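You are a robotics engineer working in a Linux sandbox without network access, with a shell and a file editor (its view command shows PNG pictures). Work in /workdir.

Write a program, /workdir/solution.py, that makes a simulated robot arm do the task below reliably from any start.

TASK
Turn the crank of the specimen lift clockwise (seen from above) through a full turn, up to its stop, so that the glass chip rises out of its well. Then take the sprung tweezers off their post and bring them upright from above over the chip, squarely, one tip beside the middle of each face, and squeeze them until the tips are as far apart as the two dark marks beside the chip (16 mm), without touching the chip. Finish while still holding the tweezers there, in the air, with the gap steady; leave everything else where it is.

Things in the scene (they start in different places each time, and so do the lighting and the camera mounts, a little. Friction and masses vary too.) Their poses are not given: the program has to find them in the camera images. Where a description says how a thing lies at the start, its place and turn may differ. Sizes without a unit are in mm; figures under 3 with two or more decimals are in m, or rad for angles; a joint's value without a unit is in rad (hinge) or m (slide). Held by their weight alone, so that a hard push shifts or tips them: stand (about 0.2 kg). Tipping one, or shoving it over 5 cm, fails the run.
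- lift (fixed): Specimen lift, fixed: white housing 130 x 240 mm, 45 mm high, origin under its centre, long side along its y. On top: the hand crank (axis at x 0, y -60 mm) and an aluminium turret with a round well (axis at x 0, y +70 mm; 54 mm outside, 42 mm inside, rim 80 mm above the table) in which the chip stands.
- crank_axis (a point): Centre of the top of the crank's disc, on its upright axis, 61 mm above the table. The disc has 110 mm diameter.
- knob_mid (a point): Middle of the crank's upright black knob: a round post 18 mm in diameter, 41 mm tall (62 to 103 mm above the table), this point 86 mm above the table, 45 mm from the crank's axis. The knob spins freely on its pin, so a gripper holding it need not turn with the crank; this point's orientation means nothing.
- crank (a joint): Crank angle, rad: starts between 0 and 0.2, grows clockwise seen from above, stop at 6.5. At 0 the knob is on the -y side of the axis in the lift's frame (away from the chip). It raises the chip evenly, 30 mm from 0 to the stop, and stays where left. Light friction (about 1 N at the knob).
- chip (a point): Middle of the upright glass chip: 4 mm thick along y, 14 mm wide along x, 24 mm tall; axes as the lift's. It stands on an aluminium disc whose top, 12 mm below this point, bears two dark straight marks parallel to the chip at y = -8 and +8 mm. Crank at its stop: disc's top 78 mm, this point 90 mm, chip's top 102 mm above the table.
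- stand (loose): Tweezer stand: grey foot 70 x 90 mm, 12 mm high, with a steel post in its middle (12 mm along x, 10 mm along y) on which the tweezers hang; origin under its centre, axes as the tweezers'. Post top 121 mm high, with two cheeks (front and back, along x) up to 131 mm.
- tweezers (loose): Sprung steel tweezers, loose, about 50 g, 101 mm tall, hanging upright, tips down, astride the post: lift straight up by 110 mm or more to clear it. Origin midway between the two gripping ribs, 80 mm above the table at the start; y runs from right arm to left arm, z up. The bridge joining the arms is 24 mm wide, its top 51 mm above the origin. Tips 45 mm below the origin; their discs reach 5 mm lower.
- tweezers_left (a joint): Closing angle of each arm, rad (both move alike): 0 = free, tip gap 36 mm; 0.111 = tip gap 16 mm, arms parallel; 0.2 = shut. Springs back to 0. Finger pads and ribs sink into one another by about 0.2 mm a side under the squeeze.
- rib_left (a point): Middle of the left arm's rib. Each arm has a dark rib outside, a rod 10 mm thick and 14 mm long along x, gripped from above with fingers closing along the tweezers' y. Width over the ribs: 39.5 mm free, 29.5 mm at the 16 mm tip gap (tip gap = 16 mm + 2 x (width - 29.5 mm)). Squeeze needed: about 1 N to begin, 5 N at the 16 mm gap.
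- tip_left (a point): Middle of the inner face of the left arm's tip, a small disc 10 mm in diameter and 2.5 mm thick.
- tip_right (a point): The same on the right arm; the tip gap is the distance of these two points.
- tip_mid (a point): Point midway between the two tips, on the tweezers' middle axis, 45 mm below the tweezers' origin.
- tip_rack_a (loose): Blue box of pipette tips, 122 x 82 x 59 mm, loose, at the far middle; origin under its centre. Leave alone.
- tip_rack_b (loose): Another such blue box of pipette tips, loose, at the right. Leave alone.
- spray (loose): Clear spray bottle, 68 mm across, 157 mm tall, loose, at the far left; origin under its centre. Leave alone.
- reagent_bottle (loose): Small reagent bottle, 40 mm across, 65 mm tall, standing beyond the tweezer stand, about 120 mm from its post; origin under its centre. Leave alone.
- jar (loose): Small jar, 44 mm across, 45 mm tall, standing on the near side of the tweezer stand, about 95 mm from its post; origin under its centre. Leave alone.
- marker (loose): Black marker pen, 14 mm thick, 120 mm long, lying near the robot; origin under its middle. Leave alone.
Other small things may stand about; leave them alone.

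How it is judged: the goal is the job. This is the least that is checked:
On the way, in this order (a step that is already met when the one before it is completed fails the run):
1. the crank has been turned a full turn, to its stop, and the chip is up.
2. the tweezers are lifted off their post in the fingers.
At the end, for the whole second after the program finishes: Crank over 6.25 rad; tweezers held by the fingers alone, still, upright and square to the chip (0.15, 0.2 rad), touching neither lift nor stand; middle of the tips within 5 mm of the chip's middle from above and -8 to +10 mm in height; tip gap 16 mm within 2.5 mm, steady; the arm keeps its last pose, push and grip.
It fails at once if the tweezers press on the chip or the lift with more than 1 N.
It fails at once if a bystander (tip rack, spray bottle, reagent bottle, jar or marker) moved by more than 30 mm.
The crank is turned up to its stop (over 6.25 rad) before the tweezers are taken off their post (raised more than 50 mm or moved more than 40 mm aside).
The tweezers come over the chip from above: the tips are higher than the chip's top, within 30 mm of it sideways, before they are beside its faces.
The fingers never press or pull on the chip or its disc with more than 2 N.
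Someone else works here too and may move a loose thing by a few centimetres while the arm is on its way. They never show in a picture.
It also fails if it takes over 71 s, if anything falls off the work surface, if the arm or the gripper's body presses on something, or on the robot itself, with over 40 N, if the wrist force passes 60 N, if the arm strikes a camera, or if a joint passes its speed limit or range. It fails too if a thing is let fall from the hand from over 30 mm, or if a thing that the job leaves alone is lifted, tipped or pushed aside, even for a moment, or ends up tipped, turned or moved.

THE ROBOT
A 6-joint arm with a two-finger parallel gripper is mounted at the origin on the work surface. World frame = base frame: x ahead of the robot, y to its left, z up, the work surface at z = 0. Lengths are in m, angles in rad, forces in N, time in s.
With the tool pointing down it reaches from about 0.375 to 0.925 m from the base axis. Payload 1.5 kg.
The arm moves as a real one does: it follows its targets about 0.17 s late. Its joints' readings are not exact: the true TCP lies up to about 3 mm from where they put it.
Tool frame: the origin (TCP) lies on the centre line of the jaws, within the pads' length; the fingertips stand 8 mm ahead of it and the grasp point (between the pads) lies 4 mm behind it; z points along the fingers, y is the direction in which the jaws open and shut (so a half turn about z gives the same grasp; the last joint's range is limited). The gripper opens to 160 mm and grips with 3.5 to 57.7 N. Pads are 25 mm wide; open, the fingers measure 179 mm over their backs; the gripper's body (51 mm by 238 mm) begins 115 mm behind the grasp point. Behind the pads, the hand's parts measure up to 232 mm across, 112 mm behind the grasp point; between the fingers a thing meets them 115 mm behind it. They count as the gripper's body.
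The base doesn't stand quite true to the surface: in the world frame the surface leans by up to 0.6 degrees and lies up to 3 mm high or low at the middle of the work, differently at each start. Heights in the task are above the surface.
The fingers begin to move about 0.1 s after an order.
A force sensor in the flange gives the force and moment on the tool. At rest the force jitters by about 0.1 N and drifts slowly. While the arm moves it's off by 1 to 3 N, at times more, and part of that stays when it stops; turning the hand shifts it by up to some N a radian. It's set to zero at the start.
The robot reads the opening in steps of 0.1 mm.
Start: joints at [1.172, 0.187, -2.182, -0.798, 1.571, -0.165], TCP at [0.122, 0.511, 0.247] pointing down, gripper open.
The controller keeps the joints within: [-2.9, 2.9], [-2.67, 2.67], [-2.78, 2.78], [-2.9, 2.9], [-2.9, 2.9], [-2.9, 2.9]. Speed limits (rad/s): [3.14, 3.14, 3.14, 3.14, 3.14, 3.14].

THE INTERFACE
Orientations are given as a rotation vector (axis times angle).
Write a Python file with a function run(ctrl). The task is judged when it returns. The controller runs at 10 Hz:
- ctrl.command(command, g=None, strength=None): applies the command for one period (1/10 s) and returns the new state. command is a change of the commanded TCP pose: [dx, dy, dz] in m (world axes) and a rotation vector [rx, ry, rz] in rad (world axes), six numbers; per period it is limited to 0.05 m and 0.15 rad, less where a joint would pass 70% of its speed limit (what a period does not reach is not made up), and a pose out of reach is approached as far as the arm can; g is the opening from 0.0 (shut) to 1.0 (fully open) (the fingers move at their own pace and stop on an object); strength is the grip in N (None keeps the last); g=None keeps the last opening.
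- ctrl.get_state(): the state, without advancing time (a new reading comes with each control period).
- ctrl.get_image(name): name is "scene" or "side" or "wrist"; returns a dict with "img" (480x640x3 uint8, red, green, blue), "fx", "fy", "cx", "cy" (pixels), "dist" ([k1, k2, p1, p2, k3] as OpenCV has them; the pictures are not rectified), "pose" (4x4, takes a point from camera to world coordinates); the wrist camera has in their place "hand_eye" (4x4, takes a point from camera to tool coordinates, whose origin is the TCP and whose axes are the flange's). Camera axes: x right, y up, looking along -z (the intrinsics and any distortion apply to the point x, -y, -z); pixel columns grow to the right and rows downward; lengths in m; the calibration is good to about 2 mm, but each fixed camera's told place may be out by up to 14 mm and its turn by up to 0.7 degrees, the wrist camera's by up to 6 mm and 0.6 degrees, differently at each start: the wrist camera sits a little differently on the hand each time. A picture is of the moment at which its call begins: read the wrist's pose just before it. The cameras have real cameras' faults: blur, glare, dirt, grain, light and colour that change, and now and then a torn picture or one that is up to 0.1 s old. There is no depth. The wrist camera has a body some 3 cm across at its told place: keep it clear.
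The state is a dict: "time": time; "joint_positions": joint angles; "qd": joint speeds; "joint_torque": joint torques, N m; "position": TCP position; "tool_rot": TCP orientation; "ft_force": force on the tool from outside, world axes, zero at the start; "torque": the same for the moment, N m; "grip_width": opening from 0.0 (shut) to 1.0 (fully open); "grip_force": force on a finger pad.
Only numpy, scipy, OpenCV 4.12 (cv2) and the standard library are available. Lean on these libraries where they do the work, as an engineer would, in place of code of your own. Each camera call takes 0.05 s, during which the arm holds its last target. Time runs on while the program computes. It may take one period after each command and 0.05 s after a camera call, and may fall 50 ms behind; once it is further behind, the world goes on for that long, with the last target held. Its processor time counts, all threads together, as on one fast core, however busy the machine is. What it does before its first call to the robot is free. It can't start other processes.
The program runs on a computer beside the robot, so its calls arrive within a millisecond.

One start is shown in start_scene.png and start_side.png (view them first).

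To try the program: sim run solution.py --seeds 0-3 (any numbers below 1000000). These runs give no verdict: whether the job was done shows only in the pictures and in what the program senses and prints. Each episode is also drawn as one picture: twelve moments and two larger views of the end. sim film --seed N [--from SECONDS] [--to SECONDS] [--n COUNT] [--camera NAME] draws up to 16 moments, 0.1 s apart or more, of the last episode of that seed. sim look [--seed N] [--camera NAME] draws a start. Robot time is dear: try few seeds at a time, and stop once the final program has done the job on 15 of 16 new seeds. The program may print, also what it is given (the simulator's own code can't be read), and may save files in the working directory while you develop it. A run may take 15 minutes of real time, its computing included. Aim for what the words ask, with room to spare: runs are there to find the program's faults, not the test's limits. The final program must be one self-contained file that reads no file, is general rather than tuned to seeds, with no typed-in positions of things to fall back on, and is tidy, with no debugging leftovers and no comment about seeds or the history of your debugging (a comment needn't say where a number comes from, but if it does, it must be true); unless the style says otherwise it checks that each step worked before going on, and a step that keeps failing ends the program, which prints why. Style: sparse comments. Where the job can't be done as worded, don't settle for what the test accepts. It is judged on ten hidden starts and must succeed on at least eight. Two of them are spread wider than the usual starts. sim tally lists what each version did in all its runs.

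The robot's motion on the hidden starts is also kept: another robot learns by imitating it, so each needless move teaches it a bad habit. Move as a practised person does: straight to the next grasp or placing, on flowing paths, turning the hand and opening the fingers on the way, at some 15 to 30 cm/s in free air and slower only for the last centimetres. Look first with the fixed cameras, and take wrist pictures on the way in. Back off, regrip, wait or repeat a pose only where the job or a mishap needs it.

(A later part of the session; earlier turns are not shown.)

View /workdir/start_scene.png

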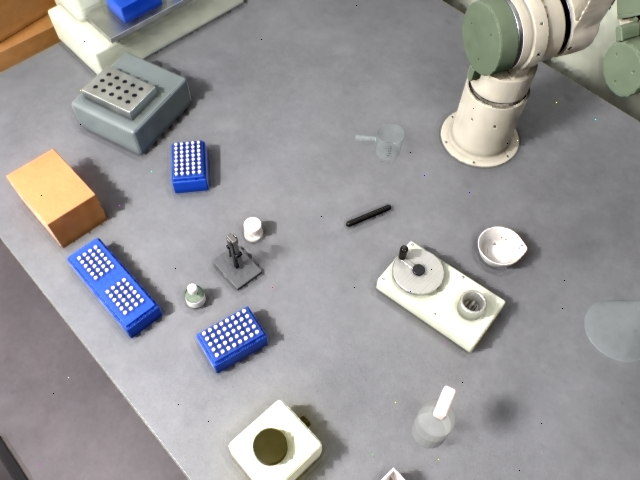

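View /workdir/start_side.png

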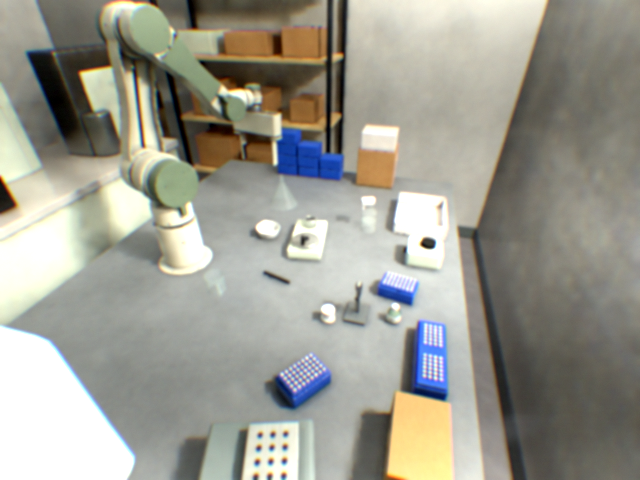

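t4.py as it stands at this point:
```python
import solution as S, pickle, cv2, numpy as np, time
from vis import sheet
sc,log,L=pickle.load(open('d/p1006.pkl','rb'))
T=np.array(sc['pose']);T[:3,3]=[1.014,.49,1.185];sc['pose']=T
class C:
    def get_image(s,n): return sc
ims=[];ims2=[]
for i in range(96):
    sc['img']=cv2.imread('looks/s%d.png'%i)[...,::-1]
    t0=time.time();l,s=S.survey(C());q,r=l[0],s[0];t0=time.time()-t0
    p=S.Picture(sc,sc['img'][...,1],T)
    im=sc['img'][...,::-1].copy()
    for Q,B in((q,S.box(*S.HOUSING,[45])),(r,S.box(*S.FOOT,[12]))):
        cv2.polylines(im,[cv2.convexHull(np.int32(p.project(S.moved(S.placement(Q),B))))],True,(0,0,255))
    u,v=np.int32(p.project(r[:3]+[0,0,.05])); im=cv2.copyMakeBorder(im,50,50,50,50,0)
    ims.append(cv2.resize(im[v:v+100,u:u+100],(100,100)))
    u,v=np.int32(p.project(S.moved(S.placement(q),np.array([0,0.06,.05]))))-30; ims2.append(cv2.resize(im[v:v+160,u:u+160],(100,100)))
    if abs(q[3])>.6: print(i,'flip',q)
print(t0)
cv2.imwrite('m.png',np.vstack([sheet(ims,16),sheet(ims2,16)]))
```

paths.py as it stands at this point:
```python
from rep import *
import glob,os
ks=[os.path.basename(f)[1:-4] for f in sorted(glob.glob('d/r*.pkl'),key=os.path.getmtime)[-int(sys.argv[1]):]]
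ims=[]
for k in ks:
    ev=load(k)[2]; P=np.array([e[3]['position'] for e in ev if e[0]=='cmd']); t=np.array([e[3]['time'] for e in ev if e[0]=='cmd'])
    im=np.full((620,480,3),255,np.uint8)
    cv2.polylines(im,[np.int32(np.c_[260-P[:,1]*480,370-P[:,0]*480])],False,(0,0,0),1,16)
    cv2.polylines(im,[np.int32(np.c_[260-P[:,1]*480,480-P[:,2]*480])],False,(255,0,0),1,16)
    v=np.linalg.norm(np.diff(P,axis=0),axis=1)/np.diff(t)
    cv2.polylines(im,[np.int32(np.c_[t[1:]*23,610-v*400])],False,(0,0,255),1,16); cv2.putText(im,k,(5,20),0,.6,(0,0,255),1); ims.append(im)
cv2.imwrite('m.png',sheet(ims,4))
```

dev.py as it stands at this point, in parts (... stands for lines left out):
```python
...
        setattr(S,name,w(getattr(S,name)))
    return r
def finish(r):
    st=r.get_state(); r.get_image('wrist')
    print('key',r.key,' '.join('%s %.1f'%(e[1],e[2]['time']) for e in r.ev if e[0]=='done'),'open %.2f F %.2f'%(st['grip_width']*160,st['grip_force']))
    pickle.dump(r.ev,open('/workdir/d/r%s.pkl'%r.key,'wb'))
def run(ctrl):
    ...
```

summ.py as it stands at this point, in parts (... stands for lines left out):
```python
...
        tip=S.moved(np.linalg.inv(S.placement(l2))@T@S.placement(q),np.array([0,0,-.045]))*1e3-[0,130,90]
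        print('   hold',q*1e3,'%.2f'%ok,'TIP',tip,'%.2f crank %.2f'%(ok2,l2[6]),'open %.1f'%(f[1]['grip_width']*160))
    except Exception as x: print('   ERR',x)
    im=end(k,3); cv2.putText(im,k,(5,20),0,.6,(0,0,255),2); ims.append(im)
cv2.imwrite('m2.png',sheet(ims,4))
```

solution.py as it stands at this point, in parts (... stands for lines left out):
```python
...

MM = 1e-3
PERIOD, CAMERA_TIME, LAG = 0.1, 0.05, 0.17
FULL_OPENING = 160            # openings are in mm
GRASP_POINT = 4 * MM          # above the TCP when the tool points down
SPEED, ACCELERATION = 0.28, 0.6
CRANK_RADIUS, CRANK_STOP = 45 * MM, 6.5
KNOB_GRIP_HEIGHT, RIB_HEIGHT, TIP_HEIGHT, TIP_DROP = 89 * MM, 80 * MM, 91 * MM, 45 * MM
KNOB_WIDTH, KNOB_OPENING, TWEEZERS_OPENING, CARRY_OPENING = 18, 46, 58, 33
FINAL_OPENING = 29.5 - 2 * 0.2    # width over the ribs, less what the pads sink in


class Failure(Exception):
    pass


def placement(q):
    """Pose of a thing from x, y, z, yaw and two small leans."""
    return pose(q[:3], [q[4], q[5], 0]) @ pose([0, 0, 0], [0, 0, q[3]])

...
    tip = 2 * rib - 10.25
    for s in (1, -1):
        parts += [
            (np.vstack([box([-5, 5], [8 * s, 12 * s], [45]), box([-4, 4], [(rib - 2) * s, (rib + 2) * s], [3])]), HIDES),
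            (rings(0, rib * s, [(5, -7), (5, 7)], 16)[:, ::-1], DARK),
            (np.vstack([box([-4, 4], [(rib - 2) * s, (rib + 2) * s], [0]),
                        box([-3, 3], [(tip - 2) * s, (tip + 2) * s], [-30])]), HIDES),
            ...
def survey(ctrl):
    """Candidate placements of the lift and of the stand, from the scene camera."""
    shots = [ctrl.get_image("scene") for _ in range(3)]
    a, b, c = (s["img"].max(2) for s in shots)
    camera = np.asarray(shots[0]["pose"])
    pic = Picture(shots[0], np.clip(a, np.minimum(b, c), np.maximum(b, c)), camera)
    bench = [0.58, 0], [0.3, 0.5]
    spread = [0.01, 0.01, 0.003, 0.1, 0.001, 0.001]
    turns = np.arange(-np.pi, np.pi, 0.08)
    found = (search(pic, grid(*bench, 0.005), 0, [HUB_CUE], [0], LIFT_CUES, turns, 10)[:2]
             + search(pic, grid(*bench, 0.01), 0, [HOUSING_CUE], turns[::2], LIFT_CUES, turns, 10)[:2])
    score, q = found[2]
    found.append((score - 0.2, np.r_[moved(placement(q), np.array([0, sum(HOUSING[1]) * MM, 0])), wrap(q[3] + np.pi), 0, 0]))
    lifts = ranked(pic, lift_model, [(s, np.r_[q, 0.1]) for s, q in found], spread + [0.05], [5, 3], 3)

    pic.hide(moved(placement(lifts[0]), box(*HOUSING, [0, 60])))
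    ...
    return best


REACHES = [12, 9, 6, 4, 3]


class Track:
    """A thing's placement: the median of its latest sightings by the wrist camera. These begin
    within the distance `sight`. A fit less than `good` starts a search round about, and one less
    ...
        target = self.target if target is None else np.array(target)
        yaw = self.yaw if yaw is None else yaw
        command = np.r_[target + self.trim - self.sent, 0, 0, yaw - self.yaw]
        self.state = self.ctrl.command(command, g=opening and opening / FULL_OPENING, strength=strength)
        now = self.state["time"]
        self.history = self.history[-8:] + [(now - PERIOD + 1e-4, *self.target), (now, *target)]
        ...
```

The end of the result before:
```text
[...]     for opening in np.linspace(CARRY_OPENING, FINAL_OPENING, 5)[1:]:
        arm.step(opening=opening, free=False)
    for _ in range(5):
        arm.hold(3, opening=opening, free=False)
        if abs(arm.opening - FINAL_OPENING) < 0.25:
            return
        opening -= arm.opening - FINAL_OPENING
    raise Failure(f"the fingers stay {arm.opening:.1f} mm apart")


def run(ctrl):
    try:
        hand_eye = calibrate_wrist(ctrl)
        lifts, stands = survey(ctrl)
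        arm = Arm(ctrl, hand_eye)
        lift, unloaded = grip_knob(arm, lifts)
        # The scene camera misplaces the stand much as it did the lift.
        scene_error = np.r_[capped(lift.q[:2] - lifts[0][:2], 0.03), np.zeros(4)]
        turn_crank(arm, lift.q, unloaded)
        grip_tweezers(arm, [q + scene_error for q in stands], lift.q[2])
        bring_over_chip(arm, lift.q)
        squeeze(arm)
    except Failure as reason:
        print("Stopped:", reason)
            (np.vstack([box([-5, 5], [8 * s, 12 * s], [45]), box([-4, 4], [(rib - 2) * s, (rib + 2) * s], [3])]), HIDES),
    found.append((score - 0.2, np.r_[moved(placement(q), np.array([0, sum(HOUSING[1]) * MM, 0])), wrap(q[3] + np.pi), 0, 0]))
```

```bash
cd /workdir; python3 - <<'E'
s=open('solution.py').read()
def rep(a,b):
    global s
    assert s.count(a)==1,a
    s=s.replace(a,b)
rep('''[45]), box([-4, 4], [(rib - 2) * s, (rib + 2) * s], [3])]), HIDES),''','''[45]),
                        box([-4, 4], [(rib - 2) * s, (rib + 2) * s], [3])]), HIDES),''')
rep('''    score, q = found[2]
    found.append((score - 0.2, np.r_[moved(placement(q), np.array([0, sum(HOUSING[1]) * MM, 0])), wrap(q[3] + np.pi), 0, 0]))
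''','''    # The housing alone looks the same end for end.
    score, q = found[2]
    other_end = moved(placement(q), np.array([0, sum(HOUSING[1]) * MM, 0]))
    found.append((score - 0.2, np.r_[other_end, wrap(q[3] + np.pi), 0, 0]))
''')
rep('''    a, b, c = (s["img"].max(2) for s in shots)
''','')
rep("np.clip(a, np.minimum(b, c), np.maximum(b, c)), camera)",'np.median([s["img"].max(2) for s in shots], 0), camera)')
rep("REACHES = [12, 9, 6, 4, 3]\n\n\n","")
rep("what the pads sink in\n","what the pads sink in\nREACHES = [12, 9, 6, 4, 3]        # pixels searched for an edge, round by round\n")
rep("FULL_OPENING = 160            #","FULL_OPENING = 160                #")
rep("GRASP_POINT = 4 * MM          #","GRASP_POINT = 4 * MM              #")
rep('''"""Pose of a thing from x, y, z, yaw and two small leans."""''','''"""Pose of a thing from q = x, y, z, yaw and two small leans. The lift's q[6] is its crank angle."""''')
rep('''        self.state = self.ctrl.command(command, g=opening and opening / FULL_OPENING, strength=strength)''','''        g = None if opening is None else opening / FULL_OPENING
        self.state = self.ctrl.command(command, g=g, strength=strength)''')
open('solution.py','w').write(s)
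d=open('dev.py').read()
d=d.replace("r.get_image('wrist')\n","r.get_image('wrist'); r.get_image('scene')\n")
open('dev.py','w').write(d)
m=open('summ.py').read()
m=m.replace("    im=end(k,3)","""    ph=None;J=[]
    for e in ev:
        if e[0]=='done': ph=e[1]
        if e[0]=='cmd': J.append((ph!='grip_knob',e[3]['ft_force'],e[3]['position'][2]))
    print('   largest force jump away from crank %.1f'%max(np.linalg.norm(b[1]-a[1]) for a,b in zip(J,J[1:]) if a[0] and b[0]))
    sc=[e[3]['img'][...,::-1] for e in ev if e[0]=='img' and e[1]=='scene']; a,b=[cv2.equalizeHist(x[...,1].copy()) for x in (sc[0],sc[-1])]; scs.append(np.dstack([a,a,b])[100:480,60:540])
    im=end(k,3)""").replace("ims=[]\n","ims=[];scs=[]\n")+"cv2.imwrite('m3.png',sheet(scs,4))\n"
open('summ.py','w').write(m)
E
python3 t4.py; sim run dev.py --seeds 5001-5012 | grep -v -e drawn -e printed; python3 summ.py 12; python3 paths.py 12
```

View /workdir/m2.png

View /workdir/m3.png

View /workdir/m.png

```text
0.7191259860992432
seed 5001: ran (19.61 s, 0.46 s of it while the program computed)
  peaks (forces smoothed over 0.04 s; joint_speed as a share of its limit): {'wrist_N': 17.09, 'joint_speed': 0.29}
    key 10178_4901 calibrate_wrist 0.1 survey 0.7 grip_knob 5.4 turn_crank 9.8 grip_tweezers 14.2 bring_over_chip 17.3 squeeze 18.2 open 29.22 F 5.02
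seed 5002: ran (18.64 s, 0.44 s of it while the program computed)
  peaks (forces smoothed over 0.04 s; joint_speed as a share of its limit): {'wrist_N': 13.97, 'joint_speed': 0.25}
    key 10181_4855 calibrate_wrist 0.1 survey 0.6 grip_knob 4.2 turn_crank 8.6 grip_tweezers 12.5 bring_over_chip 16.3 squeeze 17.2 open 29.22 F 5.02
seed 5003: ran (19.2 s, 0.45 s of it while the program computed)
  peaks (forces smoothed over 0.04 s; joint_speed as a share of its limit): {'wrist_N': 12.89, 'joint_speed': 0.23}
    key 10445_4966 calibrate_wrist 0.1 survey 0.7 grip_knob 4.7 turn_crank 9.1 grip_tweezers 12.9 bring_over_chip 16.9 squeeze 17.8 open 29.22 F 5.02
seed 5004: ran (19.76 s, 0.46 s of it while the program computed)
  peaks (forces smoothed over 0.04 s; joint_speed as a share of its limit): {'wrist_N': 12.51, 'joint_speed': 0.35}
    key 10334_5200 calibrate_wrist 0.1 survey 0.7 grip_knob 5.9 turn_crank 10.2 grip_tweezers 14.5 bring_over_chip 17.5 squeeze 18.4 open 29.22 F 5.02
seed 5005: ran (20.62 s, 0.47 s of it while the program computed)
  peaks (forces smoothed over 0.04 s; joint_speed as a share of its limit): {'wrist_N': 12.92, 'joint_speed': 0.23}
    key 10091_4836 calibrate_wrist 0.1 survey 0.7 grip_knob 6.1 turn_crank 10.4 grip_tweezers 14.9 bring_over_chip 18.3 squeeze 19.2 open 29.22 F 5.02
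seed 5006: ran (18.37 s, 0.47 s of it while the program computed)
  peaks (forces smoothed over 0.04 s; joint_speed as a share of its limit): {'wrist_N': 15.1, 'joint_speed': 0.29}
    key 10205_5013 calibrate_wrist 0.1 survey 0.7 grip_knob 4.7 turn_crank 9.0 grip_tweezers 12.6 bring_over_chip 16.1 squeeze 17.0 open 29.22 F 5.02
seed 5007: ran (19.85 s, 0.45 s of it while the program computed)
  peaks (forces smoothed over 0.04 s; joint_speed as a share of its limit): {'wrist_N': 12.18, 'joint_speed': 0.23}
    key 10168_4882 calibrate_wrist 0.1 survey 0.7 grip_knob 5.4 turn_crank 9.8 grip_tweezers 14.2 bring_over_chip 17.6 squeeze 18.4 open 29.22 F 5.02
seed 5008: ran (18.4 s, 0.45 s of it while the program computed)
  peaks (forces smoothed over 0.04 s; joint_speed as a share of its limit): {'wrist_N': 14.99, 'joint_speed': 0.19}
    key 9876_5162 calibrate_wrist 0.1 survey 0.7 grip_knob 4.9 turn_crank 9.3 grip_tweezers 12.7 bring_over_chip 16.1 squeeze 17.0 open 29.22 F 5.02
seed 5009: ran (19.1 s, 0.45 s of it while the program computed)
  peaks (forces smoothed over 0.04 s; joint_speed as a share of its limit): {'wrist_N': 15.67, 'joint_speed': 0.22}
    key 10049_5232 calibrate_wrist 0.1 survey 0.7 grip_knob 5.7 turn_crank 9.9 grip_tweezers 14.0 bring_over_chip 16.8 squeeze 17.7 open 29.22 F 5.02
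seed 5010: ran (19.41 s, 0.41 s of it while the program computed)
  peaks (forces smoothed over 0.04 s; joint_speed as a share of its limit): {'wrist_N': 14.54, 'joint_speed': 0.24}
    key 10165_5004 calibrate_wrist 0.1 survey 0.6 grip_knob 5.4 turn_crank 9.8 grip_tweezers 14.0 bring_over_chip 17.1 squeeze 18.0 open 29.22 F 5.02
seed 5011: ran (18.2 s, 0.45 s of it while the program computed)
  peaks (forces smoothed over 0.04 s; joint_speed as a share of its limit): {'wrist_N': 12.95, 'joint_speed': 0.35}
    key 10109_5082 calibrate_wrist 0.1 survey 0.7 grip_knob 4.2 turn_crank 8.4 grip_tweezers 12.2 bring_over_chip 15.9 squeeze 16.8 open 29.22 F 5.02
seed 5012: ran (19.54 s, 0.44 s of it while the program computed)
  peaks (forces smoothed over 0.04 s; joint_speed as a share of its limit): {'wrist_N': 19.93, 'joint_speed': 0.19}
    key 10116_4891 calibrate_wrist 0.1 survey 0.6 grip_knob 4.5 turn_crank 9.0 grip_tweezers 13.1 bring_over_chip 17.2 squeeze 18.1 open 29.22 F 5.02
12 run
## 10334_5200 T 18.4
   survey q 80 84 80 83 80 81 75 71 71 | est [ 573.4 -282.5   -6.8   88.5    0.7   -1.7  165.2] sd [0.2 0.3 0.3 1.2]
   turn_c q 65 79 79 86 87 89 90 87 92 | est [ 619.5   71.7   -5.2 2700.7   -1.    -4.9] sd [0.1 0.1 0.4 1.4]
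   grip_t q 72 67 72 77 80 78 | est [ 573.  -283.3   -7.2   93.8    2.    -1.2 6493.4] sd [0.1 0.1 0.3 1.2]
   scene err [-14.7 -13.7] stand resid [-1.4  2.4] crank F [9.7 6.1 9.3] 43 max dt 0.15
   hold [ -1.    0.1  -0.1  -0.3  11.2 -17.8] 0.80 TIP [-0.5  0.4 -0.4] 0.77 crank 6.48 open 29.2
   largest force jump away from crank 3.6
## 10445_4966 T 17.8
   survey q 81 85 83 86 85 84 78 71 | est [ 595.2  137.5   -4.  -151.    -2.1   -0.6   30.9] sd [0.1 0.3 0.3 2.7]
   turn_c q 75 82 92 91 94 92 93 94 94 | est [ 483.1 -204.    -4.1   -8.8   -1.    -2.6] sd [0.3 0.1 0.5 4. ]
   grip_t q 79 85 83 77 72 73 | est [ 594.6  137.3   -4.9 -150.8    0.3   -1.1 6492.3] sd [0.3 0.2 0.5 4.3]
   scene err [-5.5 15. ] stand resid [-2.  -1.1] crank F [ 8.   6.9 10.5] 44 max dt 0.15
   hold [-0.1  0.1  1.1  0.1 -1.8 -6.8] 0.91 TIP [-1.4  1.4  0.8] 0.77 crank 6.48 open 29.2
   largest force jump away from crank 3.7
## 10181_4855 T 17.2
   survey q 68 81 77 82 87 84 79 74 76 | est [ 480.5  183.8   -1.2 -237.6    1.5   -2.1   66.7] sd [0.3 0.2 0.2 0.7]
   turn_c q 80 88 90 89 89 82 86 86 88 | est [ 643.2 -149.6   -1.1 3075.1    1.5   -2.1] sd [0.1 0.1 0.3 4.9]
   grip_t q 77 81 79 72 76 75 | est [ 479.7  183.7   -1.4 -237.2    1.4   -0.7 6481.7] sd [0.1 0.2 0.2 0.2]
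   scene err [-1.9 -3.2] stand resid [0.4 0.7] crank F [ 8.5  9.2 11.8] 44 max dt 0.15
   hold [-0.3  0.1  0.6 -0.4 -4.1 -0.4] 0.95 TIP [ 0.4  0.2 -0.7] 0.73 crank 6.48 open 29.2
   largest force jump away from crank 3.2
## 10178_4901 T 18.2
   survey q 78 81 83 82 77 76 75 75 71 | est [ 533.1 -189.1   -5.4   54.4    0.5   -1.8  157.7] sd [0.1 0.  0.6 0.6]
   turn_c q 77 77 74 75 85 92 91 90 93 | est [ 642.7  181.9   -2.4 -248.8    0.9   -4.2] sd [0.1 0.2 0.8 2.5]
   grip_t q 80 80 82 73 70 71 67 | est [ 532.4 -190.2   -7.4   55.8    1.    -1.5 6497.7] sd [0.2 0.6 0.9 0.8]
   scene err [-3.  17.7] stand resid [-1.5  0.1] crank F [11.7  7.  11.1] 44 max dt 0.15
   hold [ -0.9   0.1   1.   -0.3  21.  -11.4] 0.94 TIP [-0.3  1.4  0.3] 0.79 crank 6.49 open 29.2
   largest force jump away from crank 5.2
## 10205_5013 T 17.0
   survey q 74 80 83 85 81 81 75 79 71 75 | est [469.9  11.3  -5.8 -42.3  -1.9  -2.6 106.1] sd [0.1 0.1 0.6 3. ]
   turn_c q 82 77 77 78 85 86 91 78 76 | est [ 660.9 -189.6   -3.8 2943.5   -1.    -5.8] sd [0.1 0.2 0.9 2.9]
   grip_t q 84 80 82 87 78 75 78 | est [ 469.2   11.2   -6.8  -40.6    1.1   -1.5 6495.4] sd [0.1 0.1 0.3 0.3]
   scene err [  8.9 -11. ] stand resid [2.4 0.7] crank F [ 8.8  7.8 11.1] 43 max dt 0.15
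   hold [ -0.7   0.1   0.5  -0.1  18.  -16.4] 0.84 TIP [-1.2  0.5 -2. ] 0.74 crank 6.49 open 29.2
   largest force jump away from crank 3.8
## 10091_4836 T 19.2
   survey q 87 86 86 84 85 79 77 73 | est [ 538.8 -365.7   -1.6   48.1   -1.    -1.2  122. ] sd [0.3 0.3 0.9 1.8]
   turn_c q 84 91 91 94 95 93 94 94 92 | est [ 635.7   79.7   -1.5 3029.2   -0.6   -1.1] sd [0.3 0.1 0.2 4.1]
   grip_t q 84 81 86 84 81 82 | est [ 537.7 -367.3   -3.6   44.8    1.3   -0.6 6488.9] sd [0.1 0.1 0.2 1.5]
   scene err [13.3 28. ] stand resid [-1.6 -4.1] crank F [8.4 7.1 9.6] 43 max dt 0.15
   hold [-1.7  0.1  0.4 -1.  12.8 -6.9] 0.89 TIP [-1.   0.9  0.5] 0.81 crank 6.48 open 29.2
   largest force jump away from crank 3.4
## 10168_4882 T 18.4
   survey q 84 83 79 71 62 57 54 55 67 | est [ 509.9 -197.6   -1.    40.4    1.1   -0.5   -3.2] sd [0.4 0.2 0.5 2.7]
   turn_c q 81 80 69 70 77 81 87 85 84 | est [631.5 211.7  -1.3 237.4   0.6  -1.9] sd [0.2 0.1 0.4 7.2]
   grip_t q 82 83 81 80 80 69 | est [ 508.7 -197.5   -1.8   38.2    0.6   -0.6 6467.9] sd [0.2 0.2 0.2 2.4]
   scene err [21.5 -0.7] stand resid [-3.7  0.9] crank F [6.  6.1 8.7] 44 max dt 0.15
   hold [-0.9  0.1  0.8 -0.4 11.7 -2.7] 0.94 TIP [0.1 1.5 1.2] 0.77 crank 6.48 open 29.2
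   largest force jump away from crank 3.3
## 9876_5162 T 17.0
   survey q 84 85 85 81 76 72 78 74 72 | est [642.   89.6  -5.2 114.3  -3.1  -2.9 145.5] sd [0.4 0.3 0.5 3. ]
   turn_c q 73 80 86 83 77 92 86 86 85 78 | est [ 601.3 -126.    -3.6  229.8   -1.1   -5.9] sd [0.1 0.3 0.6 1.7]
   grip_t q 77 80 81 82 81 73 | est [ 641.7   89.3   -6.1  116.1    0.2   -1.3 6497.5] sd [0.3 0.5 0.3 2.3]
   scene err [  5.  -12.1] stand resid [-1.3 -2.7] crank F [10.4  5.7 10.5] 44 max dt 0.15
   hold [ -0.8   0.1   0.6  -0.    0.1 -14.4] 0.82 TIP [-0.6  1.7  0. ] 0.83 crank 6.49 open 29.2
   largest force jump away from crank 3.6
## 10049_5232 T 17.7
   survey q 43 73 76 76 76 72 70 68 70 66 | est [ 548.5 -236.6   -3.7 -155.2   -2.8   -1.8  131.7] sd [0.1 0.3 0.6 2.3]
   turn_c q 72 81 75 90 91 89 90 91 82 | est [579.5  63.9  -4.4 -68.   -2.2  -2.4] sd [0.1 0.1 0.2 1.1]
   grip_t q 73 63 71 71 64 58 | est [ 549.1 -236.9   -3.7 -154.5    0.4   -1.5 6513.3] sd [0.3 0.4 0.7 2.4]
   scene err [ -4.7 -14.2] stand resid [-3.6  3.1] crank F [ 9.6  5.3 11.4] 43 max dt 0.15
   hold [ -0.7   0.1   0.2  -0.1  -9.7 -11. ] 0.77 TIP [-0.5  0.8 -0.8] 0.58 crank 6.49 open 29.2
   largest force jump away from crank 4.7
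## 10165_5004 T 18.0
   survey q 82 87 83 81 85 85 83 78 76 | est [ 476.5 -209.     0.4 -312.4   -1.9   -0.7  173.1] sd [0.4 0.2 0.8 1. ]
   turn_c q 73 80 83 91 88 91 87 80 80 | est [ 558.7  161.8   -0.8 2828.9   -1.8    0.9] sd [0.3 0.1 0.5 7. ]
   grip_t q 87 83 82 84 82 79 | est [ 474.7 -209.5   -0.9 -316.3    0.6   -1.1 6487.1] sd [0.2 0.1 0.4 3.6]
   scene err [6.9 9.1] stand resid [-1.4 -1.3] crank F [ 7.5  8.5 10. ] 44 max dt 0.15
   hold [-0.7  0.1  1.  -0.1  3.8 -1.6] 0.94 TIP [-1.5  1.3 -0. ] 0.79 crank 6.48 open 29.2
   largest force jump away from crank 3.7
## 10116_4891 T 18.1
   survey q 63 74 73 79 78 82 81 64 65 | est [584.  193.4  -4.1 -37.    0.4  -0.9  64.1] sd [0.7 0.2 1.2 1.5]
   turn_c q 67 69 83 76 77 79 85 94 87 | est [ 645.3 -240.3   -5.8 2843.8   -1.     0.9] sd [0.1 0.2 0.5 1. ]
   grip_t q 60 68 63 69 69 68 | est [ 583.3  193.1   -5.   -40.3    0.9   -0.9 6485.1] sd [0.1 0.1 0.3 2.8]
   scene err [-7.5 -8.7] stand resid [-2.7 -6.1] crank F [13.   9.9 14.2] 45 max dt 0.15
   hold [-0.6  0.1  0.2 -0.4 -3.9 -8.1] 0.90 TIP [-1.7  0.7 -0.4] 0.69 crank 6.47 open 29.2
   largest force jump away from crank 2.6
## 10109_5082 T 16.8
   survey q 67 75 81 81 80 80 80 78 77 76 | est [ 427.   147.3   -6.1 -217.5   -1.    -1.4   35.9] sd [0.2 0.2 0.2 0.5]
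   turn_c q 73 74 78 77 87 83 93 93 91 | est [ 550.2 -139.4   -4.3 3146.6   -1.8   -3.3] sd [0.2 0.3 1.2 3. ]
   grip_t q 81 78 76 77 71 69 | est [ 426.2  147.2   -6.6 -216.    -0.1   -0.4 6494.3] sd [0.  0.1 0.7 0.3]
   scene err [ 10.7 -10. ] stand resid [9.3 2.2] crank F [9.4 7.2 9.6] 43 max dt 0.15
   hold [ -0.6   0.1   1.   -0.1 -23.9  -9.2] 0.92 TIP [-0.  -0.1 -1.6] 0.72 crank 6.49 open 29.2
   largest force jump away from crank 4.1
```

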